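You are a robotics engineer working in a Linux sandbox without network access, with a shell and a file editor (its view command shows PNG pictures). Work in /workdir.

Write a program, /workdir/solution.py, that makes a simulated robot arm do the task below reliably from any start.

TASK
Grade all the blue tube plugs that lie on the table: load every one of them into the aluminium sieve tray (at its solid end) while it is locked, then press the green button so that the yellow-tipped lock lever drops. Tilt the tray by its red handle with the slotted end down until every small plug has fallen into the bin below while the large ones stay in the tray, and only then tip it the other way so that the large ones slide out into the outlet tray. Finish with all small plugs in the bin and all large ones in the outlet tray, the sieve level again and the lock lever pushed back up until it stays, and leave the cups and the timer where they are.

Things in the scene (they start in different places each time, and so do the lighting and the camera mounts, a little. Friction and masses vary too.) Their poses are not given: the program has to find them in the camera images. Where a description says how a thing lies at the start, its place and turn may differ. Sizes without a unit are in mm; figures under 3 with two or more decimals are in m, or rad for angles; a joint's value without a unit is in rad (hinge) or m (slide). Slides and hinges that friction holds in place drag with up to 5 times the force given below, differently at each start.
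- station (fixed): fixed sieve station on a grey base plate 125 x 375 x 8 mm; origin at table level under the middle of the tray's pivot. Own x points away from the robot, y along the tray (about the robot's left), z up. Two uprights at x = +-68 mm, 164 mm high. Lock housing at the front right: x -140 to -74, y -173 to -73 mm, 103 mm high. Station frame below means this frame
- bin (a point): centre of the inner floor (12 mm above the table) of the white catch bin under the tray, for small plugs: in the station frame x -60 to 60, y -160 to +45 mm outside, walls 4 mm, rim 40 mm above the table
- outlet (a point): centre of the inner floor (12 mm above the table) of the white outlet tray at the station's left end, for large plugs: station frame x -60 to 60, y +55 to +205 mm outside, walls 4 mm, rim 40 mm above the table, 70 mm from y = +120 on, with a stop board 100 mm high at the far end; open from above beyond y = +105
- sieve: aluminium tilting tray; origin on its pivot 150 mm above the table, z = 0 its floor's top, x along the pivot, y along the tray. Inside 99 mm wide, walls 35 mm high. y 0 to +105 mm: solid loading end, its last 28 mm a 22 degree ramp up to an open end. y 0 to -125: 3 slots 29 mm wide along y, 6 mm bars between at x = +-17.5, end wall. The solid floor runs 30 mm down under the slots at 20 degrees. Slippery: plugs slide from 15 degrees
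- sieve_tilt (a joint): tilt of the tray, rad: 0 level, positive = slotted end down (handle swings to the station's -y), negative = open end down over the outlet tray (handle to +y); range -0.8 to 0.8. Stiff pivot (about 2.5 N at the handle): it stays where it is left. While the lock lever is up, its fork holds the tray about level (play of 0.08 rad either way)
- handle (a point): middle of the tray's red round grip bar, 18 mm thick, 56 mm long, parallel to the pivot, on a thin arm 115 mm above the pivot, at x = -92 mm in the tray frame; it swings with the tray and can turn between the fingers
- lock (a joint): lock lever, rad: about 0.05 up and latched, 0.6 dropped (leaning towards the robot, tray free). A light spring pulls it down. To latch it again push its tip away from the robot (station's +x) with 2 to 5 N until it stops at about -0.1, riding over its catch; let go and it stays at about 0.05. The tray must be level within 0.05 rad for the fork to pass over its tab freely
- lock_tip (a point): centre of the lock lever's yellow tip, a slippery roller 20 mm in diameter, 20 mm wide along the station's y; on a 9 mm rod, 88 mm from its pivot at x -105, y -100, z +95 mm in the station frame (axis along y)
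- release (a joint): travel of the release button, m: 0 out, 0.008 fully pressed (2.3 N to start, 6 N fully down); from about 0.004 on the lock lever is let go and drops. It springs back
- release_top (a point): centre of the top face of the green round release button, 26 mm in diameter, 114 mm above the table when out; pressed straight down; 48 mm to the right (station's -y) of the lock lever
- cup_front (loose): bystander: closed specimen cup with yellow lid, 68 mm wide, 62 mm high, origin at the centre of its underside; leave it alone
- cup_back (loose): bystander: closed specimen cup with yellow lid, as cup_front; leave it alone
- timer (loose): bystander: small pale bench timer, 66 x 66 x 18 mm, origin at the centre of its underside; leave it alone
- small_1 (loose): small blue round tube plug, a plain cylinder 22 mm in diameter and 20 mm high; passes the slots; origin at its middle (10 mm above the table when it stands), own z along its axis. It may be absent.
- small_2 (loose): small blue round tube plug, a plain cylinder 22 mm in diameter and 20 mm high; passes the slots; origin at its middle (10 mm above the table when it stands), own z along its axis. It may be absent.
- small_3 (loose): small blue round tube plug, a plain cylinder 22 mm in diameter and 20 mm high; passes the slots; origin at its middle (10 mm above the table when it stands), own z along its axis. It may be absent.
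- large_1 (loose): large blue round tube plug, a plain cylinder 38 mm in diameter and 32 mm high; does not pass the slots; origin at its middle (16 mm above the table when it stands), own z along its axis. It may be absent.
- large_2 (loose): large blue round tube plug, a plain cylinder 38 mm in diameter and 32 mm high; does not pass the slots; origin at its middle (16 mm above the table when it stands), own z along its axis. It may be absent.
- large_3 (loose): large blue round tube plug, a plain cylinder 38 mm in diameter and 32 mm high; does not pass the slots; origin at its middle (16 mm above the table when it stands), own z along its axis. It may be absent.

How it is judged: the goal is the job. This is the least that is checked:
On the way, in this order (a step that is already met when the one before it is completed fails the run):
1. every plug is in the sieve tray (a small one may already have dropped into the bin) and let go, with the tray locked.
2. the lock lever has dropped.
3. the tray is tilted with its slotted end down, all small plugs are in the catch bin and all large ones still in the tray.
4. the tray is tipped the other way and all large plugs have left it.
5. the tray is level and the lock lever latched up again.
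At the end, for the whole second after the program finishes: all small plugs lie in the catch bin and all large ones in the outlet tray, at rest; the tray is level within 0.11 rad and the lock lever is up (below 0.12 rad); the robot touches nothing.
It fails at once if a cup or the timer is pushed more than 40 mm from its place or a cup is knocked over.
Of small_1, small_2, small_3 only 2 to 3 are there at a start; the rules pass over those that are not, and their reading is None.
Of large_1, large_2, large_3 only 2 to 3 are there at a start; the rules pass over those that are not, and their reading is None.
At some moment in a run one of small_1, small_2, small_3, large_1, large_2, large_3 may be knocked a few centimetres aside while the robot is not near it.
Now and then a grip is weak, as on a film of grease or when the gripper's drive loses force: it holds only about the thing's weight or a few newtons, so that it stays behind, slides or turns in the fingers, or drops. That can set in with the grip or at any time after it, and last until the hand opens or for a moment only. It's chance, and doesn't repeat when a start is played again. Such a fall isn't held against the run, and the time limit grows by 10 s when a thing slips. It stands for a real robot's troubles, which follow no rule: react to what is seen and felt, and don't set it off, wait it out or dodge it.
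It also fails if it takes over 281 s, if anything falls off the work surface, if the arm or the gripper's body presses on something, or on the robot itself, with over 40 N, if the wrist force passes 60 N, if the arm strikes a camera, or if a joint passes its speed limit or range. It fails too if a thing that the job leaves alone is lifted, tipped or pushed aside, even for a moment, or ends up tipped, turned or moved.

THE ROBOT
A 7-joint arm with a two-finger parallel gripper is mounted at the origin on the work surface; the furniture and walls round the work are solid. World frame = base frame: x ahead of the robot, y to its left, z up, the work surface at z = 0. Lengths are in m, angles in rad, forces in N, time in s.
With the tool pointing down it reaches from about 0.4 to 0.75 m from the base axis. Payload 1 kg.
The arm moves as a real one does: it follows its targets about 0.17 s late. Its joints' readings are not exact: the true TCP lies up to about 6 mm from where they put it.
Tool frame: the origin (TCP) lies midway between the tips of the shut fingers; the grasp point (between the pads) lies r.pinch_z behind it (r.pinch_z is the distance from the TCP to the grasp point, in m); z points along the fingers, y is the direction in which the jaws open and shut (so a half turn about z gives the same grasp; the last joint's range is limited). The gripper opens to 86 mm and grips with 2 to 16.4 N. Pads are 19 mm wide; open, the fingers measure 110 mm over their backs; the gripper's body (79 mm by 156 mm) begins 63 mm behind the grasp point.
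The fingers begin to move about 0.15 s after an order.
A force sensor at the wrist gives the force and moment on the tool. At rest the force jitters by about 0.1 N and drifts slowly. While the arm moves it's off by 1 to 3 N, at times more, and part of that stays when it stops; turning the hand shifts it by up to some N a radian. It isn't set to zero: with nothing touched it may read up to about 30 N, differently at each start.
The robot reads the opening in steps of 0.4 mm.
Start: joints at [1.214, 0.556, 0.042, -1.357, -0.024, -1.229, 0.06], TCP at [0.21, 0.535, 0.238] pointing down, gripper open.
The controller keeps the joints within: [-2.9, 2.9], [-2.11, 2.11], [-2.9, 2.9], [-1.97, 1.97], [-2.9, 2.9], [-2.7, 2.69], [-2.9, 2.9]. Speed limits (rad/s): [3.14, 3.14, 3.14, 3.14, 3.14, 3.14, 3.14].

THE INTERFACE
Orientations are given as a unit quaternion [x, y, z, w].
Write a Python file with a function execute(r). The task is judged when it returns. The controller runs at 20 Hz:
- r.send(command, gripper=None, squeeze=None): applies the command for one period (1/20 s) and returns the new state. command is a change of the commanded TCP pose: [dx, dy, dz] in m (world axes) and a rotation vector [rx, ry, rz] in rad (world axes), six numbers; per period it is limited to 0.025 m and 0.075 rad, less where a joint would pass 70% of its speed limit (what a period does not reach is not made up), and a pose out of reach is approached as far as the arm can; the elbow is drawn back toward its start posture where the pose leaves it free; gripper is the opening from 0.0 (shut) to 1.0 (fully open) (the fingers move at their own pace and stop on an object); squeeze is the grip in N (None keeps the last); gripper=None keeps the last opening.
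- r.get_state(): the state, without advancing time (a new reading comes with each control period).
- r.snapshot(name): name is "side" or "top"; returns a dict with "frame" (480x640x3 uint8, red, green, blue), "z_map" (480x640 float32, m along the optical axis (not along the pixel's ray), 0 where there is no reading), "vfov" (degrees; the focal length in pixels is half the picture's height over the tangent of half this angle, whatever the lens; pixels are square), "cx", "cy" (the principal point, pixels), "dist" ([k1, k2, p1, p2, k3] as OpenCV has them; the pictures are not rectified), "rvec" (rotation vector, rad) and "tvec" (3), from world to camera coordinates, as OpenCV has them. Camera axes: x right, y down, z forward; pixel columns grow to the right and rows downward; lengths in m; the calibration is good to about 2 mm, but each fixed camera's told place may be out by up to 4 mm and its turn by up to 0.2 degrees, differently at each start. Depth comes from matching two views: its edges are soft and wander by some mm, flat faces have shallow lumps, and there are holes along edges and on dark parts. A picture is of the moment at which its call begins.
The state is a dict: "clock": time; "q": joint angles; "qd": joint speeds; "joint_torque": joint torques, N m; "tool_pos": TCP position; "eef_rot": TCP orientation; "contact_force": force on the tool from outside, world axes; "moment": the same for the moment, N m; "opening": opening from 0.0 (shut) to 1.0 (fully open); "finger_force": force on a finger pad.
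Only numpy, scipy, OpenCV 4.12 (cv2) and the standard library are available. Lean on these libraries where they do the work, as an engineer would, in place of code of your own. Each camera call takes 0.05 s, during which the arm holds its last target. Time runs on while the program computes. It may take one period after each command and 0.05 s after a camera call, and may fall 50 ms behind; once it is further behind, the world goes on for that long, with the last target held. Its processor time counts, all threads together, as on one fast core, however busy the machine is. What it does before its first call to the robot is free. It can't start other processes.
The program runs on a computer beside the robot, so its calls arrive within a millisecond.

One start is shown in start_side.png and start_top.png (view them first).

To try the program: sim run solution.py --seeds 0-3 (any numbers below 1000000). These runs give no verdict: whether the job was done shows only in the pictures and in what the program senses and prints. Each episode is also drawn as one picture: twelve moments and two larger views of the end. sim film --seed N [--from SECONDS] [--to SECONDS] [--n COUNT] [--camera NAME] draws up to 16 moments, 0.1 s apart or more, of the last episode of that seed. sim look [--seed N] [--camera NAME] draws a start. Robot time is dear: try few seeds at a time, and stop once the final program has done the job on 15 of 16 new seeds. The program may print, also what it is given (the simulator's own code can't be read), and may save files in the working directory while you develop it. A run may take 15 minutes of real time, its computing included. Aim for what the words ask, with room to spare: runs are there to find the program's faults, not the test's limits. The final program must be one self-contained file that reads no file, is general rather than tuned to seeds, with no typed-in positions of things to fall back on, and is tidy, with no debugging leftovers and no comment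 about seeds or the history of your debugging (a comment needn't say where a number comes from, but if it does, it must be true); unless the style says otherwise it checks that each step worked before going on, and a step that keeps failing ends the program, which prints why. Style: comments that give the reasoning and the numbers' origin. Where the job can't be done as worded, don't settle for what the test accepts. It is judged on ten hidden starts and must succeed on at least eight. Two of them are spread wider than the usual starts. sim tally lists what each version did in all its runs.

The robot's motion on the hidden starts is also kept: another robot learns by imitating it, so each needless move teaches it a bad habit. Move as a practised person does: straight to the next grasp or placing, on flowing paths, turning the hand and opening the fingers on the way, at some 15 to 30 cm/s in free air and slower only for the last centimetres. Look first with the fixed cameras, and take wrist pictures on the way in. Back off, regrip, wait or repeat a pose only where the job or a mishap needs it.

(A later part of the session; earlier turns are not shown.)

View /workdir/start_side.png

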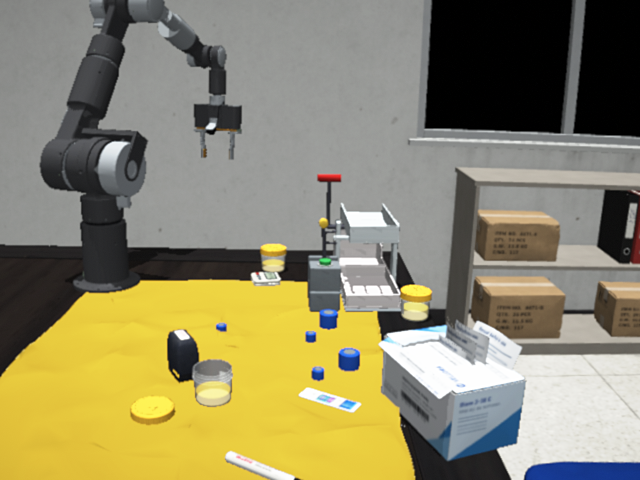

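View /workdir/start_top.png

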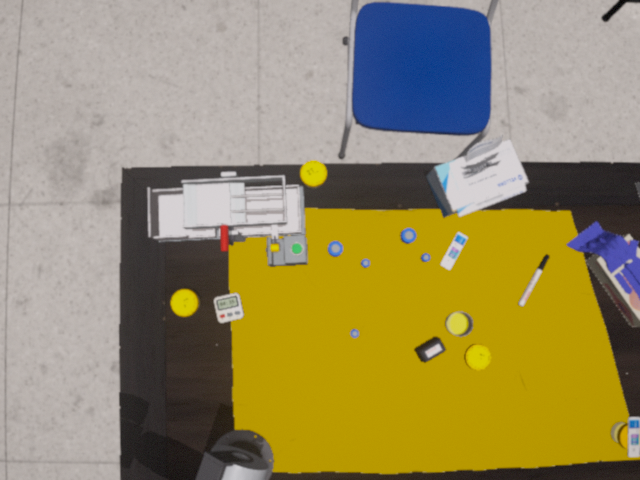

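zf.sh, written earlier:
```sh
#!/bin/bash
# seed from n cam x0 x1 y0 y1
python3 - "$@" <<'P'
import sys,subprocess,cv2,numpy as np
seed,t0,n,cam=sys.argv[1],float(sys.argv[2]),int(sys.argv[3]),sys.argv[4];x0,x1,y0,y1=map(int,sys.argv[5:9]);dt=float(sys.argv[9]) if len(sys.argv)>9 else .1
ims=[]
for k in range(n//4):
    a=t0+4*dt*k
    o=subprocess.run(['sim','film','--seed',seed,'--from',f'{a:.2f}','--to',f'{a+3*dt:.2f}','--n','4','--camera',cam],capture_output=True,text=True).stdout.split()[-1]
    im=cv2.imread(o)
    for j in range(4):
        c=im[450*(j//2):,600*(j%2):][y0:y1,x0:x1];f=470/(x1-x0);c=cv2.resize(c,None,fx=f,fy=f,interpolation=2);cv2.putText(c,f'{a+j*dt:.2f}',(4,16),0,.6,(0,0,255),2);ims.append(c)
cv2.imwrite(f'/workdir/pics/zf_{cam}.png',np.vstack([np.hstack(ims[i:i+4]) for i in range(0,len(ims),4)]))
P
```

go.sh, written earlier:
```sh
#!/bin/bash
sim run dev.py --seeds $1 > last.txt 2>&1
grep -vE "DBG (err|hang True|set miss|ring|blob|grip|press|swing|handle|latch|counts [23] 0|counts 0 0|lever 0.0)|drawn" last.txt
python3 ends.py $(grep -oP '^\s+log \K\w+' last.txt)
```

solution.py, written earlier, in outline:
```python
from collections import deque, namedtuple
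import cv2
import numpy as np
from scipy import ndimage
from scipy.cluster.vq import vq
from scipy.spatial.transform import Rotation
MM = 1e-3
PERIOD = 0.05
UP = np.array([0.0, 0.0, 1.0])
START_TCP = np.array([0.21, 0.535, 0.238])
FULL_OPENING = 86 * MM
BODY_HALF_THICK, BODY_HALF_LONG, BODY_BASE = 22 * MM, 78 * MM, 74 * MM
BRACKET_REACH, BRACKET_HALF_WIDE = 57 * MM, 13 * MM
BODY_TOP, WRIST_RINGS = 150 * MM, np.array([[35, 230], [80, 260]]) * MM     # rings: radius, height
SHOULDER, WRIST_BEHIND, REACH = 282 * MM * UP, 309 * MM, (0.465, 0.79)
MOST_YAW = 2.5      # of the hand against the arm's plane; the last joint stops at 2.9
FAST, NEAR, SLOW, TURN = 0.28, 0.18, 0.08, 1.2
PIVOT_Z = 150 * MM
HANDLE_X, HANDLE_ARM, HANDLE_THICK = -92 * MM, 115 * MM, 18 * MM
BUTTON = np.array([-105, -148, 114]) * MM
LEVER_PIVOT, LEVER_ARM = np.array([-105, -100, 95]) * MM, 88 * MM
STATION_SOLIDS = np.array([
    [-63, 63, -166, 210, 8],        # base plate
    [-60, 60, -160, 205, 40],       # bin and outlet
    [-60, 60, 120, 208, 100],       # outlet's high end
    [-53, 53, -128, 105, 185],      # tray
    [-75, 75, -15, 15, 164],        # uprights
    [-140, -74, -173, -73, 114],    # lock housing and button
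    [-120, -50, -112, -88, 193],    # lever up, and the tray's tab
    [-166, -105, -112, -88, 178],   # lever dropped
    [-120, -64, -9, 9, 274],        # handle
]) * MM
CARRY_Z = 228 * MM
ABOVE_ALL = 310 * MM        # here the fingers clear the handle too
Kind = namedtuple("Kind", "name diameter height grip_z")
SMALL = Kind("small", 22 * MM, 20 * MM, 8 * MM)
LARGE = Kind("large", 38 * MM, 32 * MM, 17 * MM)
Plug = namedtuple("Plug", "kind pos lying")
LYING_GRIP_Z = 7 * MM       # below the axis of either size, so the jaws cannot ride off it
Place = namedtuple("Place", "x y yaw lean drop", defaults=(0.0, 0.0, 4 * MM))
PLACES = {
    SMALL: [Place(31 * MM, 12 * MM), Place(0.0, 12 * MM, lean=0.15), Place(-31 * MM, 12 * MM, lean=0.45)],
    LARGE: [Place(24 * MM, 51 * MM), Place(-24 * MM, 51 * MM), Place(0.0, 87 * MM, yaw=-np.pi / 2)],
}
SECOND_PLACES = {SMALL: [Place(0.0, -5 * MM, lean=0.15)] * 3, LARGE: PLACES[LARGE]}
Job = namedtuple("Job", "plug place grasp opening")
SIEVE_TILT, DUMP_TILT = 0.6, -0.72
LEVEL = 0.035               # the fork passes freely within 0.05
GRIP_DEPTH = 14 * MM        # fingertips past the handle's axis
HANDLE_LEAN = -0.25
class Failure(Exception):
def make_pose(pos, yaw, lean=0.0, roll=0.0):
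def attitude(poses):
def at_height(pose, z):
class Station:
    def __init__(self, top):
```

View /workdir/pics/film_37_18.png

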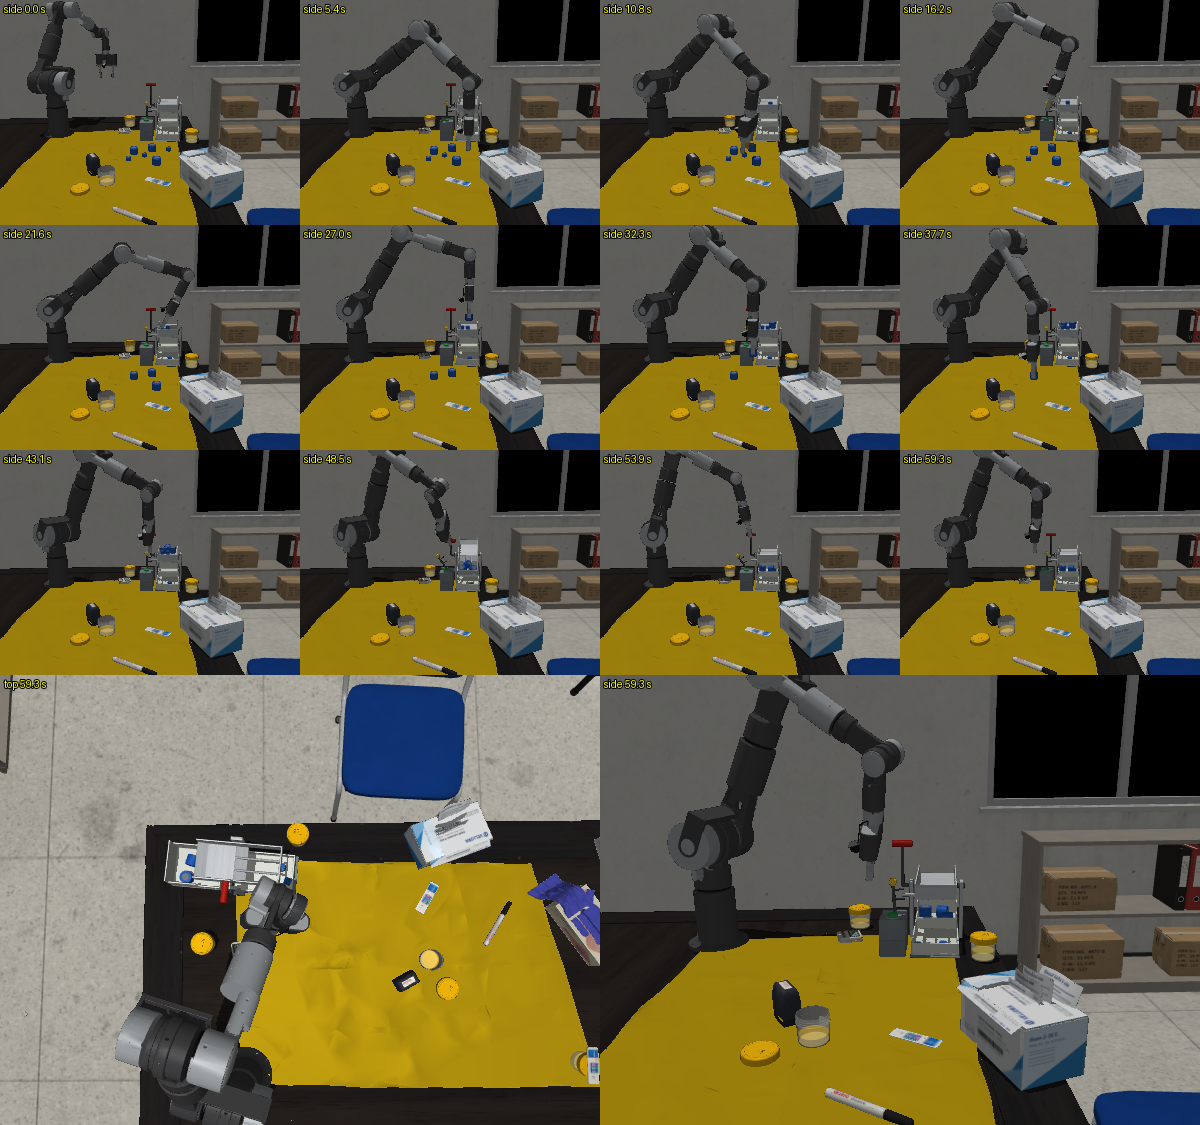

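```bash
cd /workdir && cat > inj.py <<'EOF'
import sys,numpy as np
sys.path.insert(0,'/workdir')
import solution,dev
# test only: one plug let fall in mid-carry, and a 2 N grip on the handle until the hand opens
class W(dev.W):
    drop=0;weak=0
    def send(s,c,gripper=None,squeeze=None):
        names=[];f=sys._getframe(1)
        while f: names.append(f.f_code.co_name);f=f.f_back
        st=s.last
        if s.drop==0 and 'carry' in names and st['clock']>12 and st['tool_pos'][2]>.11 and st['tool_pos'][1]<-.2: s.drop=1;print('inject drop',st['clock'],st['tool_pos'].round(3))
        if 1<=s.drop<7: s.drop+=1;gripper=min(st['opening']+.06,.7)
        if s.weak==0 and 'swing' in names: s.weak=1;print('inject weak',st['clock'])
        if s.weak==1:
            squeeze=2.0
            if gripper>.3: s.weak=2
        return super().send(c,gripper,squeeze)
dev.W=W
execute=dev.execute
EOF
sed 's/dev.py/inj.py/' go.sh > goi.sh; chmod +x goi.sh; ./goi.sh 20,21
```

```text
seed 20: ran (26.76 s, 0.06 s of it while the program computed)
  peaks (forces smoothed over 0.04 s; joint_speed as a share of its limit): {'wrist_N': 50.59, 'joint_speed': 0.64}
  printed:
    found 3 small and 2 large plugs
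    missed the small plug
    the fingers met something on the way down
    missed the small plug
    stopped: the hand has run into something
    log c52352
seed 21: ran (88.15 s, 0.1 s of it while the program computed)
  peaks (forces smoothed over 0.04 s; joint_speed as a share of its limit): {'wrist_N': 25.72, 'joint_speed': 0.51}
  printed:
    found 3 small and 3 large plugs
    inject drop 12.65 [ 0.498 -0.265  0.114]
    the small plug has slipped from the fingers
    inject weak 53.8
    the tray has not followed the hand
    a plug has bounced out onto the table
    a small plug stays in the tray; rocking it
    a small plug stays in the tray; rocking it
    a small plug stays in the tray; rocking it
    stopped: a small plug stays in the tray
    log ce153d
2 run
```

```bash
cd /workdir && cat last.txt | tail -5; cat tr.py sheet.py zf.sh; python3 tr.py c52352 0 27 0.4
```

```bash
cd /workdir && cp $(ls -t pics/film_*_20.png | head -1) pics/a.png
```

View /workdir/pics/a.png

```text
    stopped: a small plug stays in the tray
    log ce153d
seed 20 drawn, picture: /workdir/pics/film_39_20.png
seed 21 drawn, picture: /workdir/pics/film_39_21.png
2 run
import sys,pickle,numpy as np,solution as S
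np.set_printoptions(precision=1,suppress=True,linewidth=170)
log,pics=__import__('ld').load(sys.argv[1]);st=S.Station(S.View(pics[0][2]));a,b,k=map(float,sys.argv[2:5]);f0=None
p=S.START_TCP.copy()
for i,(c,g,s) in enumerate(log):
    p+=c[:3]
    if a<=s['clock']<=b and i%k==0:
        if f0 is None:f0=s['contact_force']
        print('%.2f'%s['clock'],st.local(s['tool_pos'])*1e3,'cmd-',(p-s['tool_pos'])@st.rot*1e3,'F',(s['contact_force']-f0)@st.rot,'op %.1f ff %.1f'%(s['opening']*86,s['finger_force']),np.round(s['q'],2).tolist())
import sys,pickle,cv2,numpy as np,solution as S
h=sys.argv[1];cam=sys.argv[2];who=sys.argv[3].split(',') if len(sys.argv)>3 else None
log,pics=__import__('ld').load(h);st=S.Station(S.View(pics[0][2]));ims=[]
for n,s,d,f in pics:
    if n!=cam or (who and f not in who): continue
    V=S.View(d)
    c,sz=(st.world([-.03,0,.19]),(130,180)) if cam=='side' else (st.world([-.04,-.0,.1]),(200,130))
    u,v=V.project(c)[0].round()
    im=cv2.resize(cv2.getRectSubPix(V.rgb[...,::-1].copy(),(sz[0]+1,sz[1]+1),(u,v)),None,fx=3,fy=3,interpolation=cv2.INTER_CUBIC)
    cv2.putText(im,f"{f} {s['clock']:.1f}",(4,16),0,.55,(0,0,255),2);ims.append(im)
k=5 if cam=='side' else 3
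while len(ims)%k: ims.append(ims[0]*0)
cv2.imwrite(f'pics/sheet_{cam}.png',np.vstack([np.hstack(ims[i:i+k]) for i in range(0,len(ims),k)]))
#!/bin/bash
# seed from n cam x0 x1 y0 y1
python3 - "$@" <<'P'
import sys,subprocess,cv2,numpy as np
seed,t0,n,cam=sys.argv[1],float(sys.argv[2]),int(sys.argv[3]),sys.argv[4];x0,x1,y0,y1=map(int,sys.argv[5:9]);dt=float(sys.argv[9]) if len(sys.argv)>9 else .1
ims=[]
for k in range(n//4):
    a=t0+4*dt*k
    o=subprocess.run(['sim','film','--seed',seed,'--from',f'{a:.2f}','--to',f'{a+3*dt:.2f}','--n','4','--camera',cam],capture_output=True,text=True).stdout.split()[-1]
    im=cv2.imread(o)
    for j in range(4):
        c=im[450*(j//2):,600*(j%2):][y0:y1,x0:x1];f=470/(x1-x0);c=cv2.resize(c,None,fx=f,fy=f,interpolation=2);cv2.putText(c,f'{a+j*dt:.2f}',(4,16),0,.6,(0,0,255),2);ims.append(c)
cv2.imwrite(f'/workdir/pics/zf_{cam}.png',np.vstack([np.hstack(ims[i:i+4]) for i in range(0,len(ims),4)]))
P
0.21 [-387.   537.6  229.2] cmd- [3.  2.9 8.9] F [0. 0. 0.] op 85.9 ff 0.0 [1.21, 0.57, 0.04, -1.37, -0.02, -1.23, 0.06]
```

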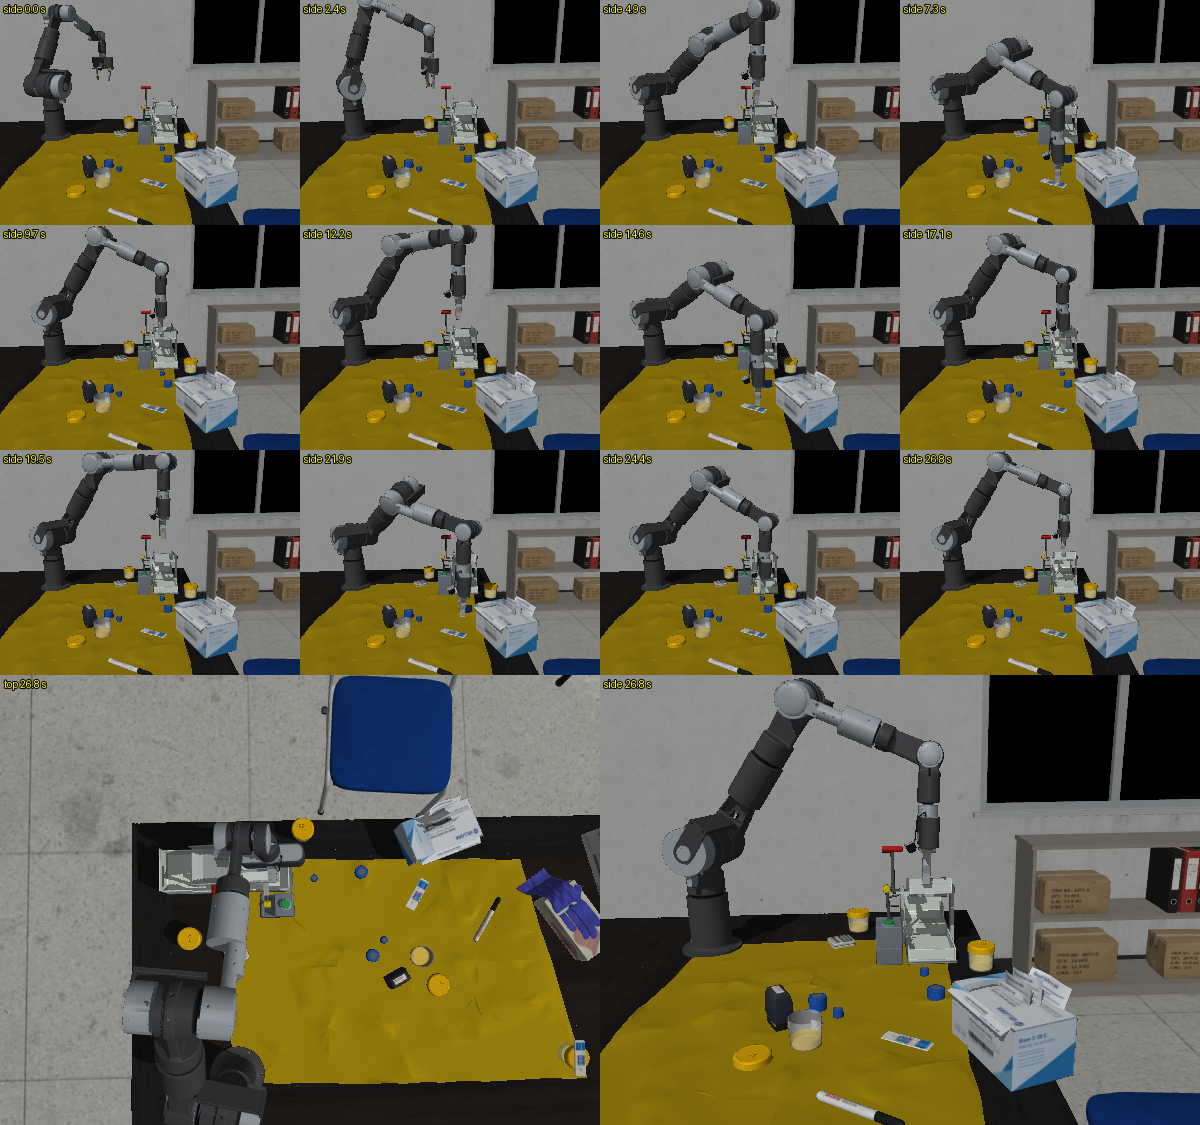

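```bash
cd /workdir && python3 tr.py c52352 6 27 5 | cut -c1-120; python3 tr.py c52352 25.8 27 1
```

```bash
cd /workdir && cat > t20.py <<'EOF'
import numpy as np,solution as S,ld,cv2,glob,pickle
np.set_printoptions(precision=3,suppress=True,linewidth=170)
shots=[(f[7:13],ld.load(f[7:13])[1]) for f in sorted(glob.glob('data/l_*.pkl'))]
pickle.dump([(h,p[0][1],p[0][2],p[1][2]) for h,p in shots],open('data/firsts.pkl','wb'))
for h,pics in shots:
    top=S.View(pics[0][2]);blue,(hue,sat,val)=top.blue(),top.hsv();white=top.rgb.min(axis=2)>110
    print(h)
    for plug,hull in S.find_plugs(top,blue):
        if not .25<np.hypot(*plug.pos[:2])<.85: continue
        inside=cv2.fillConvexPoly(np.zeros_like(blue),hull,1);sur=cv2.dilate(inside,np.ones((9,9)))>cv2.dilate(inside,np.ones((5,5)))
        m=inside&blue>0;r=np.sort(cv2.minAreaRect(hull)[1])
        (cx,cy),R=cv2.minEnclosingCircle(hull)
        odd=np.median(hue[m])<=106 or white[sur].mean()>.05 or h=='c52352'
        if odd:print('  ',plug.kind.name,plug.pos[:2],plug.lying,'hue',np.median(hue[m]),'sat',np.median(sat[m]),'val',np.median(val[m]),'white %.2f'%white[sur].mean(),r,'round %.2f'%(cv2.contourArea(hull)/np.pi/R/R),'fill %.2f'%(m.sum()/inside.sum()))
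h,s,t,sd=[x for x in pickle.load(open('data/firsts.pkl','rb')) if x[0]=='c52352'][0]
a=cv2.resize(t['frame'][190:370,300:500,::-1],None,fx=4,fy=4,interpolation=0);b=cv2.resize(sd['frame'][280:460,200:400,::-1],None,fx=4,fy=4,interpolation=0)
cv2.imwrite('pics/z.png',np.hstack([a,b]))
EOF
python3 t20.py
```

View /workdir/pics/z.png

```text
6.11 [ -62.9 -512.5  111. ] cmd- [ 16.6 -48.5 -27.2] F [0. 0. 0.] op 57.7 ff 0.0 [-0.86, 1.02, 0.31, -0.81, -0.27, -1.36
6.36 [ -64.7 -514.1   66.7] cmd- [ 18.2 -46.9 -25.2] F [-0.6 -1.   1.2] op 57.7 ff 0.0 [-0.85, 1.06, 0.29, -0.85, -0.26,
6.61 [ -63.9 -512.6   30. ] cmd- [ 17.3 -48.4 -12.9] F [-0.1 -1.3  0.5] op 57.7 ff 0.0 [-0.85, 1.1, 0.27, -0.87, -0.26, 
6.86 [ -62.4 -511.3   10.3] cmd- [ 15.8 -49.7  -3.2] F [-0.1 -1.5  0.6] op 57.7 ff 0.0 [-0.84, 1.13, 0.26, -0.87, -0.25,
7.11 [ -62.3 -511.3    6.6] cmd- [ 15.7 -49.7   0.4] F [-0.8 -0.4  3.3] op 57.7 ff 1.4 [-0.84, 1.14, 0.25, -0.87, -0.25,
7.36 [ -62.3 -511.3    6.5] cmd- [ 15.7 -49.7   0.5] F [-0.7 -0.2  6.3] op 57.7 ff 2.9 [-0.83, 1.14, 0.24, -0.87, -0.24,
7.61 [ -63.3 -514.2    5.8] cmd- [ 16.7 -46.7   1.2] F [ 0.1 -4.2  2.9] op 19.9 ff 1.2 [-0.83, 1.14, 0.23, -0.87, -0.24,
7.86 [ -61.8 -508.7    3. ] cmd- [ 15.2 -52.3   4. ] F [ 0.2 -0.6  0.5] op 0.4 ff 0.0 [-0.83, 1.14, 0.23, -0.87, -0.23, 
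8.11 [ -62.5 -508.2    2.8] cmd- [ 18.  -32.   13.7] F [ 0.4 -2.1  0.7] op 0.4 ff 0.0 [-0.82, 1.14, 0.22, -0.87, -0.22, 
8.36 [ -57.7 -467.7   22. ] cmd- [ 19.1 -11.1  22.8] F [-0.3 -0.6  1.1] op 0.4 ff 0.0 [-0.77, 1.06, 0.19, -1.0, -0.18, -
8.61 [ -50.  -405.8   51.8] cmd- [17.7 -9.6 22.1] F [-0.4 -1.4 -0.4] op 0.4 ff 0.0 [-0.69, 0.95, 0.15, -1.14, -0.14, -1.
8.86 [ -43.5 -342.5   81.5] cmd- [17.4 -9.6 21.4] F [-1.3 -1.5  1.2] op 0.4 ff 0.0 [-0.6, 0.86, 0.13, -1.26, -0.11, -1.0
9.11 [ -36.4 -279.6  111.1] cmd- [16.4 -9.3 20.9] F [ 0.5 -2.1  0.5] op 0.4 ff 0.0 [-0.5, 0.78, 0.11, -1.34, -0.08, -1.0
9.36 [ -30.  -216.1  140.7] cmd- [16.3 -9.4 20.4] F [ 0.3 -1.3  0.8] op 0.4 ff 0.0 [-0.39, 0.7, 0.09, -1.39, -0.06, -1.0
9.61 [ -23.9 -152.7  170.1] cmd- [16.4 -9.6 20.1] F [ 0.  -1.6  1.1] op 0.4 ff 0.0 [-0.29, 0.64, 0.09, -1.4, -0.05, -1.1
9.91 [ -25.7 -103.2  201.5] cmd- [24.1  2.4 16.9] F [-0.2 -4.8 -0.8] op 0.4 ff 0.0 [-0.19, 0.59, 0.07, -1.4, -0.05, -1.1
10.16 [-17.2 -42.4 220.4] cmd- [ 17.7 -37.6   7.6] F [-1.2 -1.  -0.8] op 0.4 ff 0.0 [-0.1, 0.57, 0.09, -1.38, -0.04, -1.
10.46 [-16.5 -31.3 228.7] cmd- [ 17.  -48.7  21.8] F [-0.1 -0.9 -0.1] op 11.9 ff 0.0 [-0.09, 0.57, 0.09, -1.36, -0.04, -
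10.71 [-14.9 -29.  272.2] cmd- [ 14.2 -63.7  31.9] F [ 0.7 -0.4  0.9] op 54.1 ff 0.0 [-0.09, 0.54, 0.1, -1.28, -0.04, -1
10.96 [-17.  -61.9 305.4] cmd- [ 10.1 -93.7   4.6] F [ 0.4 -1.2  0. ] op 57.7 ff 0.0 [-0.14, 0.52, 0.11, -1.21, -0.04, -
11.21 [ -22.7 -126.   313.7] cmd- [  9.1 -98.3  -3.7] F [-0.8 -0.3  2.4] op 57.7 ff 0.0 [-0.25, 0.53, 0.1, -1.18, -0.04,
11.46 [ -29.2 -194.3  313.5] cmd- [  8.8 -98.7  -3.5] F [ 1.2 -1.9  0.6] op 57.7 ff 0.0 [-0.36, 0.56, 0.1, -1.13, -0.05,
11.71 [ -37.3 -266.2  313.8] cmd- [ 10.2 -95.5  -3.8] F [ 0.6 -1.2 -0.1] op 57.7 ff 0.0 [-0.47, 0.61, 0.11, -1.04, -0.06
11.96 [ -43.4 -334.5  313.8] cmd- [  9.6 -95.9  -3.8] F [-0.9 -0.8  1. ] op 57.7 ff 0.0 [-0.58, 0.68, 0.13, -0.91, -0.08
12.21 [ -49.4 -403.2  314.1] cmd- [  8.9 -95.9  -4.1] F [ 0.3 -0.8  0.5] op 57.7 ff 0.0 [-0.68, 0.78, 0.18, -0.72, -0.13
12.51 [ -54.3 -474.   316.3] cmd- [  8.2 -81.1 -14.6] F [-1.4 -1.   0.5] op 57.7 ff 0.0 [-0.75, 0.94, 0.29, -0.37, -0.25
12.76 [ -56.9 -503.6  290.4] cmd- [ 10.  -57.4 -29.2] F [-0.3 -2.3  1.5] op 57.7 ff 0.0 [-0.79, 1.01, 0.41, -0.29, -0.36
13.01 [ -56.6 -505.   246.1] cmd- [  9.4 -56.  -29.3] F [-0.3 -0.6  1.5] op 57.7 ff 0.0 [-0.81, 0.98, 0.34, -0.49, -0.28
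13.26 [ -57.2 -504.7  202. ] cmd- [  9.7 -56.3 -29.5] F [-0.  -1.3  1.1] op 57.7 ff 0.0 [-0.82, 0.98, 0.29, -0.64, -0.24
13.51 [ -56.6 -505.8  164.2] cmd- [  8.8 -55.2 -36. ] F [-0.2 -1.1  0.7] op 57.7 ff 0.0 [-0.82, 0.99, 0.26, -0.73, -0.22
13.76 [ -57.2 -506.6  119.4] cmd- [  9.2 -54.4 -35.6] F [-0.2 -2.2  1. ] op 57.7 ff 0.0 [-0.82, 1.02, 0.24, -0.8, -0.21,
14.01 [ -58.2 -507.9   74.9] cmd- [  9.9 -53.1 -33.4] F [ 0.6 -1.2 -0.1] op 57.7 ff 0.0 [-0.82, 1.06, 0.23, -0.84, -0.21
14.26 [ -61.6 -507.8   35.1] cmd- [ 13.3 -53.2 -18. ] F [-0.9 -0.6  0.1] op 57.7 ff 0.0 [-0.82, 1.1, 0.21, -0.87, -0.21,
14.51 [ -62.1 -506.5   13.5] cmd- [ 13.7 -54.4  -6.4] F [ 0.1 -0.3  0.4] op 57.7 ff 0.0 [-0.82, 1.12, 0.21, -0.88, -0.21
14.76 [ -62.2 -506.7    8.7] cmd- [ 13.8 -54.3  -1.7] F [-0.  -1.3  0.8] op 57.7 ff 0.0 [-0.81, 1.13, 0.2, -0.88, -0.2, 
15.01 [ -62.4 -506.3    7.8] cmd- [ 14.4 -56.3  -0.8] F [-0.1 -1.2  0.5] op 57.7 ff 0.0 [-0.81, 1.13, 0.2, -0.88, -0.2, 
15.26 [ -60.5 -510.6    6.9] cmd- [ 16.6 -67.9  -0.3] F [ 0.1 -1.1 -0.4] op 57.7 ff 0.0 [-0.81, 1.15, 0.2, -0.84, -0.2, 
15.51 [ -55.1 -528.2    6.8] cmd- [ 16.1 -69.8  -0.7] F [-1.1  0.2  1.1] op 57.7 ff 0.0 [-0.82, 1.19, 0.22, -0.74, -0.22
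15.76 [ -52.8 -538.5    6.4] cmd- [ 13.3 -48.2   7.3] F [-0.6 -3.4  4.6] op 57.7 ff 1.9 [-0.83, 1.21, 0.23, -0.69, -0.24
16.01 [ -54.5 -530.1   23.7] cmd- [ 15.2 -54.8  30.8] F [ 0.1 -1.  -0.9] op 57.7 ff 0.0 [-0.83, 1.18, 0.23, -0.71, -0.23
16.26 [ -52.7 -521.3   70.1] cmd- [ 18.3 -20.7  16.5] F [ 0.3 -1.8  1.3] op 57.7 ff 0.0 [-0.81, 1.11, 0.22, -0.74, -0.21
16.51 [ -43.8 -464.6   99.2] cmd- [ 16.7 -13.7  12.8] F [ 0.2 -1.3  1.5] op 57.7 ff 0.0 [-0.75, 1.0, 0.18, -0.9, -0.16, 
16.76 [ -36.3 -401.   125.5] cmd- [ 16.6 -13.3  12. ] F [-0.8 -0.5  0.3] op 57.7 ff 0.0 [-0.67, 0.89, 0.15, -1.05, -0.12
17.01 [ -28.9 -337.1  151.5] cmd- [ 16.6 -13.5  11.5] F [ 0.  -1.4  1.4] op 57.7 ff 0.0 [-0.57, 0.8, 0.12, -1.15, -0.1, 
17.26 [ -20.6 -273.5  177.3] cmd- [ 15.6 -13.2  11.2] F [ 0.6 -1.7  0.1] op 57.7 ff 0.0 [-0.48, 0.73, 0.11, -1.22, -0.08
17.51 [ -13.4 -209.4  203. ] cmd- [ 15.8 -13.5  10.8] F [-0.3 -1.9  0.9] op 57.7 ff 0.0 [-0.38, 0.67, 0.1, -1.26, -0.06,
17.81 [  -4.6 -135.7  228.1] cmd- [ 14.5 -22.   -1.5] F [ 0.6 -0.5  1.1] op 57.7 ff 0.0 [-0.26, 0.62, 0.1, -1.28, -0.06,
18.06 [ -0.4 -89.6 231.6] cmd- [ 13.  -44.9  -4.9] F [-0.3 -0.5  1.1] op 57.7 ff 0.0 [-0.18, 0.6, 0.1, -1.29, -0.05, -1.
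18.36 [ -4.3 -80.8 230.3] cmd- [ 16.8 -53.7  18.9] F [ 0.1 -0.6 -0.2] op 57.7 ff 0.0 [-0.17, 0.6, 0.1, -1.29, -0.05, -1.
18.61 [ -3.8 -81.7 271.7] cmd- [ 15.1 -65.6  31.1] F [0.8 0.7 0.1] op 57.7 ff 0.0 [-0.17, 0.58, 0.11, -1.21, -0.05, -1.3
18.86 [  -5.8 -113.1  305.3] cmd- [ 10.9 -97.    3.4] F [ 0.2 -0.7  0.5] op 57.7 ff 0.0 [-0.23, 0.57, 0.11, -1.13, -0.05
19.11 [ -12.8 -179.   312.9] cmd- [ 11.2 -99.8  -4.2] F [-0.4 -1.4  0.5] op 57.7 ff 0.0 [-0.33, 0.59, 0.11, -1.08, -0.06
19.36 [ -19.2 -247.3  313.3] cmd- [  10.9 -100.2   -4.5] F [-1.7 -0.6  1.7] op 57.7 ff 0.0 [-0.44, 0.63, 0.12, -1.0, -0.
19.61 [ -25.4 -315.8  313.3] cmd- [  10.4 -100.5   -4.6] F [ 0.5 -1.5  0.1] op 57.7 ff 0.0 [-0.54, 0.7, 0.15, -0.87, -0.
19.86 [ -31.2 -384.3  313.7] cmd- [   9.5 -100.6   -5. ] F [ 0.3 -0.4  1.1] op 57.7 ff 0.0 [-0.64, 0.79, 0.19, -0.69, -0
20.11 [ -34.8 -451.6  314.9] cmd- [   6.3 -102.1   -6.2] F [-0.1 -2.9  1.1] op 57.7 ff 0.0 [-0.71, 0.95, 0.32, -0.36, -0
20.41 [ -39.8 -477.   304. ] cmd- [   5.8 -132.5   -3.5] F [-1.  -0.9  0.6] op 57.7 ff 0.0 [-0.8, 1.0, 0.79, -0.26, -0.7
20.66 [ -42.4 -495.3  278.4] cmd- [   7.9 -120.2  -18.5] F [-0.1 -2.6  0.1] op 57.7 ff 0.0 [-0.9, 1.01, 0.98, -0.38, -0.
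20.91 [ -41.4 -496.2  235.2] cmd- [   6.9 -119.3  -19.7] F [-2.  -1.9  0.2] op 57.7 ff 0.0 [-0.94, 0.98, 0.85, -0.58, -0
21.16 [ -41.6 -495.5  192.8] cmd- [   7.1 -120.   -21.6] F [ 0.1 -0.7  1. ] op 57.7 ff 0.0 [-0.95, 0.98, 0.75, -0.71, -0
21.41 [ -44.3 -499.4  152.3] cmd- [   9.8 -116.1  -25.4] F [-1.  -1.6  1.1] op 57.7 ff 0.0 [-0.94, 1.0, 0.67, -0.79, -0.
21.66 [ -43.8 -499.2  107.8] cmd- [   9.3 -116.2  -25.3] F [-0.7 -1.3 -0.6] op 57.7 ff 0.0 [-0.93, 1.03, 0.6, -0.84, -0.
21.91 [ -43.7 -499.5   63.5] cmd- [   9.2 -116.   -23.2] F [-1.2 -2.1  1.4] op 57.7 ff 0.0 [-0.92, 1.07, 0.55, -0.87, -0
22.16 [ -43.6 -497.3   24.4] cmd- [   9.1 -118.2   -8.5] F [-0.3 -0.4  1.1] op 57.7 ff 0.0 [-0.9, 1.12, 0.5, -0.88, -0.4
22.41 [ -43.8 -495.     2.5] cmd- [   9.3 -120.5    3.3] F [ 0.4 -1.4  0.6] op 57.7 ff 0.0 [-0.88, 1.15, 0.47, -0.88, -0
22.66 [ -43.2 -495.6    2.1] cmd- [   8.7 -119.9    3.6] F [-1.7  1.5 11.6] op 57.7 ff 5.5 [-0.87, 1.15, 0.44, -0.87, -0
22.91 [ -43.3 -495.6    2.1] cmd- [   8.7 -119.9    3.6] F [-1.9  1.8 12.3] op 57.7 ff 5.8 [-0.86, 1.15, 0.41, -0.86, -0
23.16 [ -44.4 -502.8    1.5] cmd- [   9.9 -112.6    4.2] F [ 0.5 -5.6  5.8] op 19.9 ff 3.0 [-0.86, 1.15, 0.39, -0.85, -0
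23.41 [ -44.4 -502.4    1.4] cmd- [   9.9 -113.1    4.3] F [ 0.3 -5.4  6.1] op 0.4 ff 2.9 [-0.85, 1.16, 0.37, -0.84, -0.
23.66 [ -44.4 -502.3    1.3] cmd- [ 11.9 -92.4  13.9] F [ 0.4 -7.7  8.2] op 0.4 ff 3.9 [-0.84, 1.16, 0.35, -0.84, -0.36,
23.91 [ -39.3 -449.    10.1] cmd- [ 12.8 -84.2  33.4] F [ 0.1 -1.  -0.5] op 0.4 ff 0.0 [-0.79, 1.09, 0.31, -0.98, -0.3, 
24.16 [ -32.6 -389.7   41.1] cmd- [ 12.3 -80.2  31.5] F [ 1.1 -1.2  0.3] op 0.4 ff 0.0 [-0.71, 0.98, 0.26, -1.12, -0.24,
24.41 [ -26.  -326.5   70.9] cmd- [ 11.9 -80.1  30.8] F [ 0.7 -1.  -0.4] op 0.4 ff 0.0 [-0.62, 0.89, 0.23, -1.23, -0.19,
24.66 [ -18.9 -263.5  100.5] cmd- [ 11.  -79.9  30.2] F [ 0.1 -0.6 -0.9] op 0.4 ff 0.0 [-0.52, 0.81, 0.21, -1.3, -0.16, 
24.91 [ -12.3 -200.3  130.1] cmd- [ 10.6 -79.7  29.8] F [ 0.2 -0.4  0.2] op 0.4 ff 0.0 [-0.42, 0.74, 0.19, -1.35, -0.13,
25.16 [  -6.1 -137.   159.5] cmd- [ 10.6 -79.8  29.4] F [ 0.  -1.4 -0.4] op 0.4 ff 0.2 [-0.31, 0.68, 0.18, -1.36, -0.11,
25.46 [  -9.8 -131.9  192.8] cmd- [ 14.  -55.5  -5.7] F [  0.9 -52.1  -0.3] op 0.4 ff 24.9 [-0.24, 0.64, 0.14, -1.35, -0
```

```text
05a483
   small [ 0.508 -0.543] True hue 110.0 sat 66.0 val 198.0 white 0.62 [6.688 8.06 ] round 0.56 fill 0.75
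   small [ 0.541 -0.561] True hue 103.0 sat 141.5 val 210.5 white 0.29 [ 7.603 10.286] round 0.72 fill 0.92
13a246
   small [ 0.514 -0.543] True hue 109.0 sat 82.0 val 181.0 white 0.59 [6.6 8.6] round 0.62 fill 0.82
   small [ 0.546 -0.561] True hue 104.0 sat 147.0 val 192.0 white 0.24 [ 8.06 10.29] round 0.71 fill 0.92
1cfedf
   small [ 0.509 -0.541] True hue 111.0 sat 74.0 val 184.0 white 0.58 [6.688 7.717] round 0.59 fill 0.80
   small [ 0.543 -0.56 ] True hue 104.0 sat 145.5 val 196.0 white 0.25 [7.603 9.839] round 0.71 fill 0.93
35ec04
   small [ 0.504 -0.545] True hue 109.0 sat 78.0 val 180.0 white 0.59 [7.203 8.06 ] round 0.70 fill 0.82
   small [ 0.537 -0.563] True hue 104.0 sat 149.0 val 188.5 white 0.26 [ 8.497 10.286] round 0.78 fill 0.92
3c0452
   small [ 0.54 -0.56] True hue 105.0 sat 125.0 val 173.0 white 0.27 [7.546 9.775] round 0.74 fill 0.93
57287a
   small [ 0.513 -0.543] True hue 108.5 sat 78.5 val 185.0 white 0.60 [6.688 7.203] round 0.67 fill 0.79
   small [ 0.546 -0.562] True hue 104.0 sat 142.0 val 197.0 white 0.27 [ 7.938 10.295] round 0.74 fill 0.92
6bc64c
   small [ 0.507 -0.544] True hue 109.0 sat 65.0 val 199.0 white 0.63 [6.688 6.86 ] round 0.51 fill 0.78
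   small [ 0.541 -0.563] True hue 103.0 sat 135.0 val 212.0 white 0.29 [ 7.717 10.461] round 0.73 fill 0.93
6c6ef5
   small [ 0.509 -0.541] True hue 109.0 sat 76.0 val 194.0 white 0.59 [7.203 8.575] round 0.74 fill 0.78
   small [ 0.542 -0.559] True hue 104.0 sat 148.5 val 207.0 white 0.28 [ 8.232 10.29 ] round 0.70 fill 0.93
711be6
   small [ 0.512 -0.543] True hue 109.5 sat 75.0 val 182.0 white 0.61 [6.688 7.889] round 0.64 fill 0.84
   small [ 0.545 -0.562] True hue 104.0 sat 140.0 val 194.0 white 0.25 [ 8.232 10.461] round 0.68 fill 0.93
80e7a6
   small [ 0.508 -0.548] True hue 107.0 sat 75.0 val 200.0 white 0.64 [6.345 7.717] round 0.68 fill 0.82
   small [ 0.542 -0.566] True hue 103.0 sat 142.0 val 212.5 white 0.25 [ 7.717 10.461] round 0.74 fill 0.92
877fd5
   small [ 0.506 -0.538] True hue 108.0 sat 72.0 val 175.0 white 0.63 [6.708 6.708] round 0.63 fill 0.79
   small [ 0.541 -0.557] True hue 103.0 sat 147.0 val 188.0 white 0.25 [ 7.717 10.118] round 0.71 fill 0.91
b04947
   small [ 0.511 -0.544] True hue 109.0 sat 73.0 val 177.0 white 0.64 [6.708 7.155] round 0.72 fill 0.81
   small [ 0.545 -0.563] True hue 105.0 sat 127.5 val 190.0 white 0.24 [ 8.06  10.118] round 0.70 fill 0.90
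b2e896
   small [ 0.514 -0.543] True hue 107.5 sat 75.0 val 196.0 white 0.62 [7.155 7.603] round 0.56 fill 0.84
   small [ 0.548 -0.561] True hue 103.0 sat 147.0 val 208.0 white 0.24 [ 7.889 10.29 ] round 0.72 fill 0.91
b4e23a
   small [ 0.508 -0.541] False hue 109.0 sat 62.0 val 202.0 white 0.61 [6.688 7.717] round 0.57 fill 0.77
   small [ 0.542 -0.559] True hue 103.0 sat 124.0 val 212.0 white 0.31 [ 7.603 10.286] round 0.72 fill 0.94
b5ba99
   small [ 0.509 -0.54 ] True hue 110.0 sat 72.0 val 186.0 white 0.60 [7.603 7.603] round 0.58 fill 0.79
   small [ 0.543 -0.558] True hue 104.0 sat 143.0 val 199.0 white 0.24 [ 8.05  10.286] round 0.71 fill 0.93
bc2d11
   small [ 0.51  -0.548] True hue 109.0 sat 79.0 val 181.0 white 0.59 [7.203 9.089] round 0.70 fill 0.87
   small [ 0.544 -0.566] True hue 105.0 sat 145.0 val 195.0 white 0.24 [ 8.497 10.286] round 0.72 fill 0.93
c52352
   large [ 0.335 -0.41 ] False hue 114.0 sat 107.0 val 160.0 white 0.00 [12. 13.] round 0.85 fill 0.72
   small [ 0.38  -0.447] False hue 117.0 sat 73.0 val 147.0 white 0.00 [6. 7.] round 0.81 fill 0.76
   small [ 0.508 -0.548] False hue 114.0 sat 53.0 val 163.0 white 0.73 [4.992 5.824] round 0.62 fill 0.68
   small [ 0.543 -0.568] True hue 107.0 sat 115.0 val 173.0 white 0.26 [7.603 9.839] round 0.69 fill 0.94
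   small [ 0.568 -0.242] False hue 112.5 sat 107.0 val 152.0 white 0.00 [6.708 7.155] round 0.78 fill 0.79
   large [ 0.584 -0.383] False hue 111.0 sat 151.0 val 162.0 white 0.00 [13.435 14.142] round 0.90 fill 0.78
c56512
   small [ 0.504 -0.542] True hue 108.0 sat 72.0 val 206.0 white 0.61 [7.603 7.603] round 0.60 fill 0.79
   small [ 0.537 -0.56 ] True hue 102.0 sat 145.0 val 217.0 white 0.27 [ 7.603 10.286] round 0.74 fill 0.93
ce153d
   small [ 0.513 -0.54 ] True hue 109.0 sat 80.0 val 188.0 white 0.58 [7.203 8.403] round 0.74 fill 0.82
   small [ 0.547 -0.559] True hue 104.0 sat 151.0 val 201.0 white 0.25 [ 8.05  10.286] round 0.76 fill 0.93
ddc8ca
   small [ 0.511 -0.547] True hue 109.0 sat 70.0 val 186.0 white 0.57 [7.203 7.717] round 0.63 fill 0.82
   small [ 0.545 -0.565] True hue 105.0 sat 124.0 val 196.0 white 0.24 [ 7.488 10.262] round 0.73 fill 0.94
```

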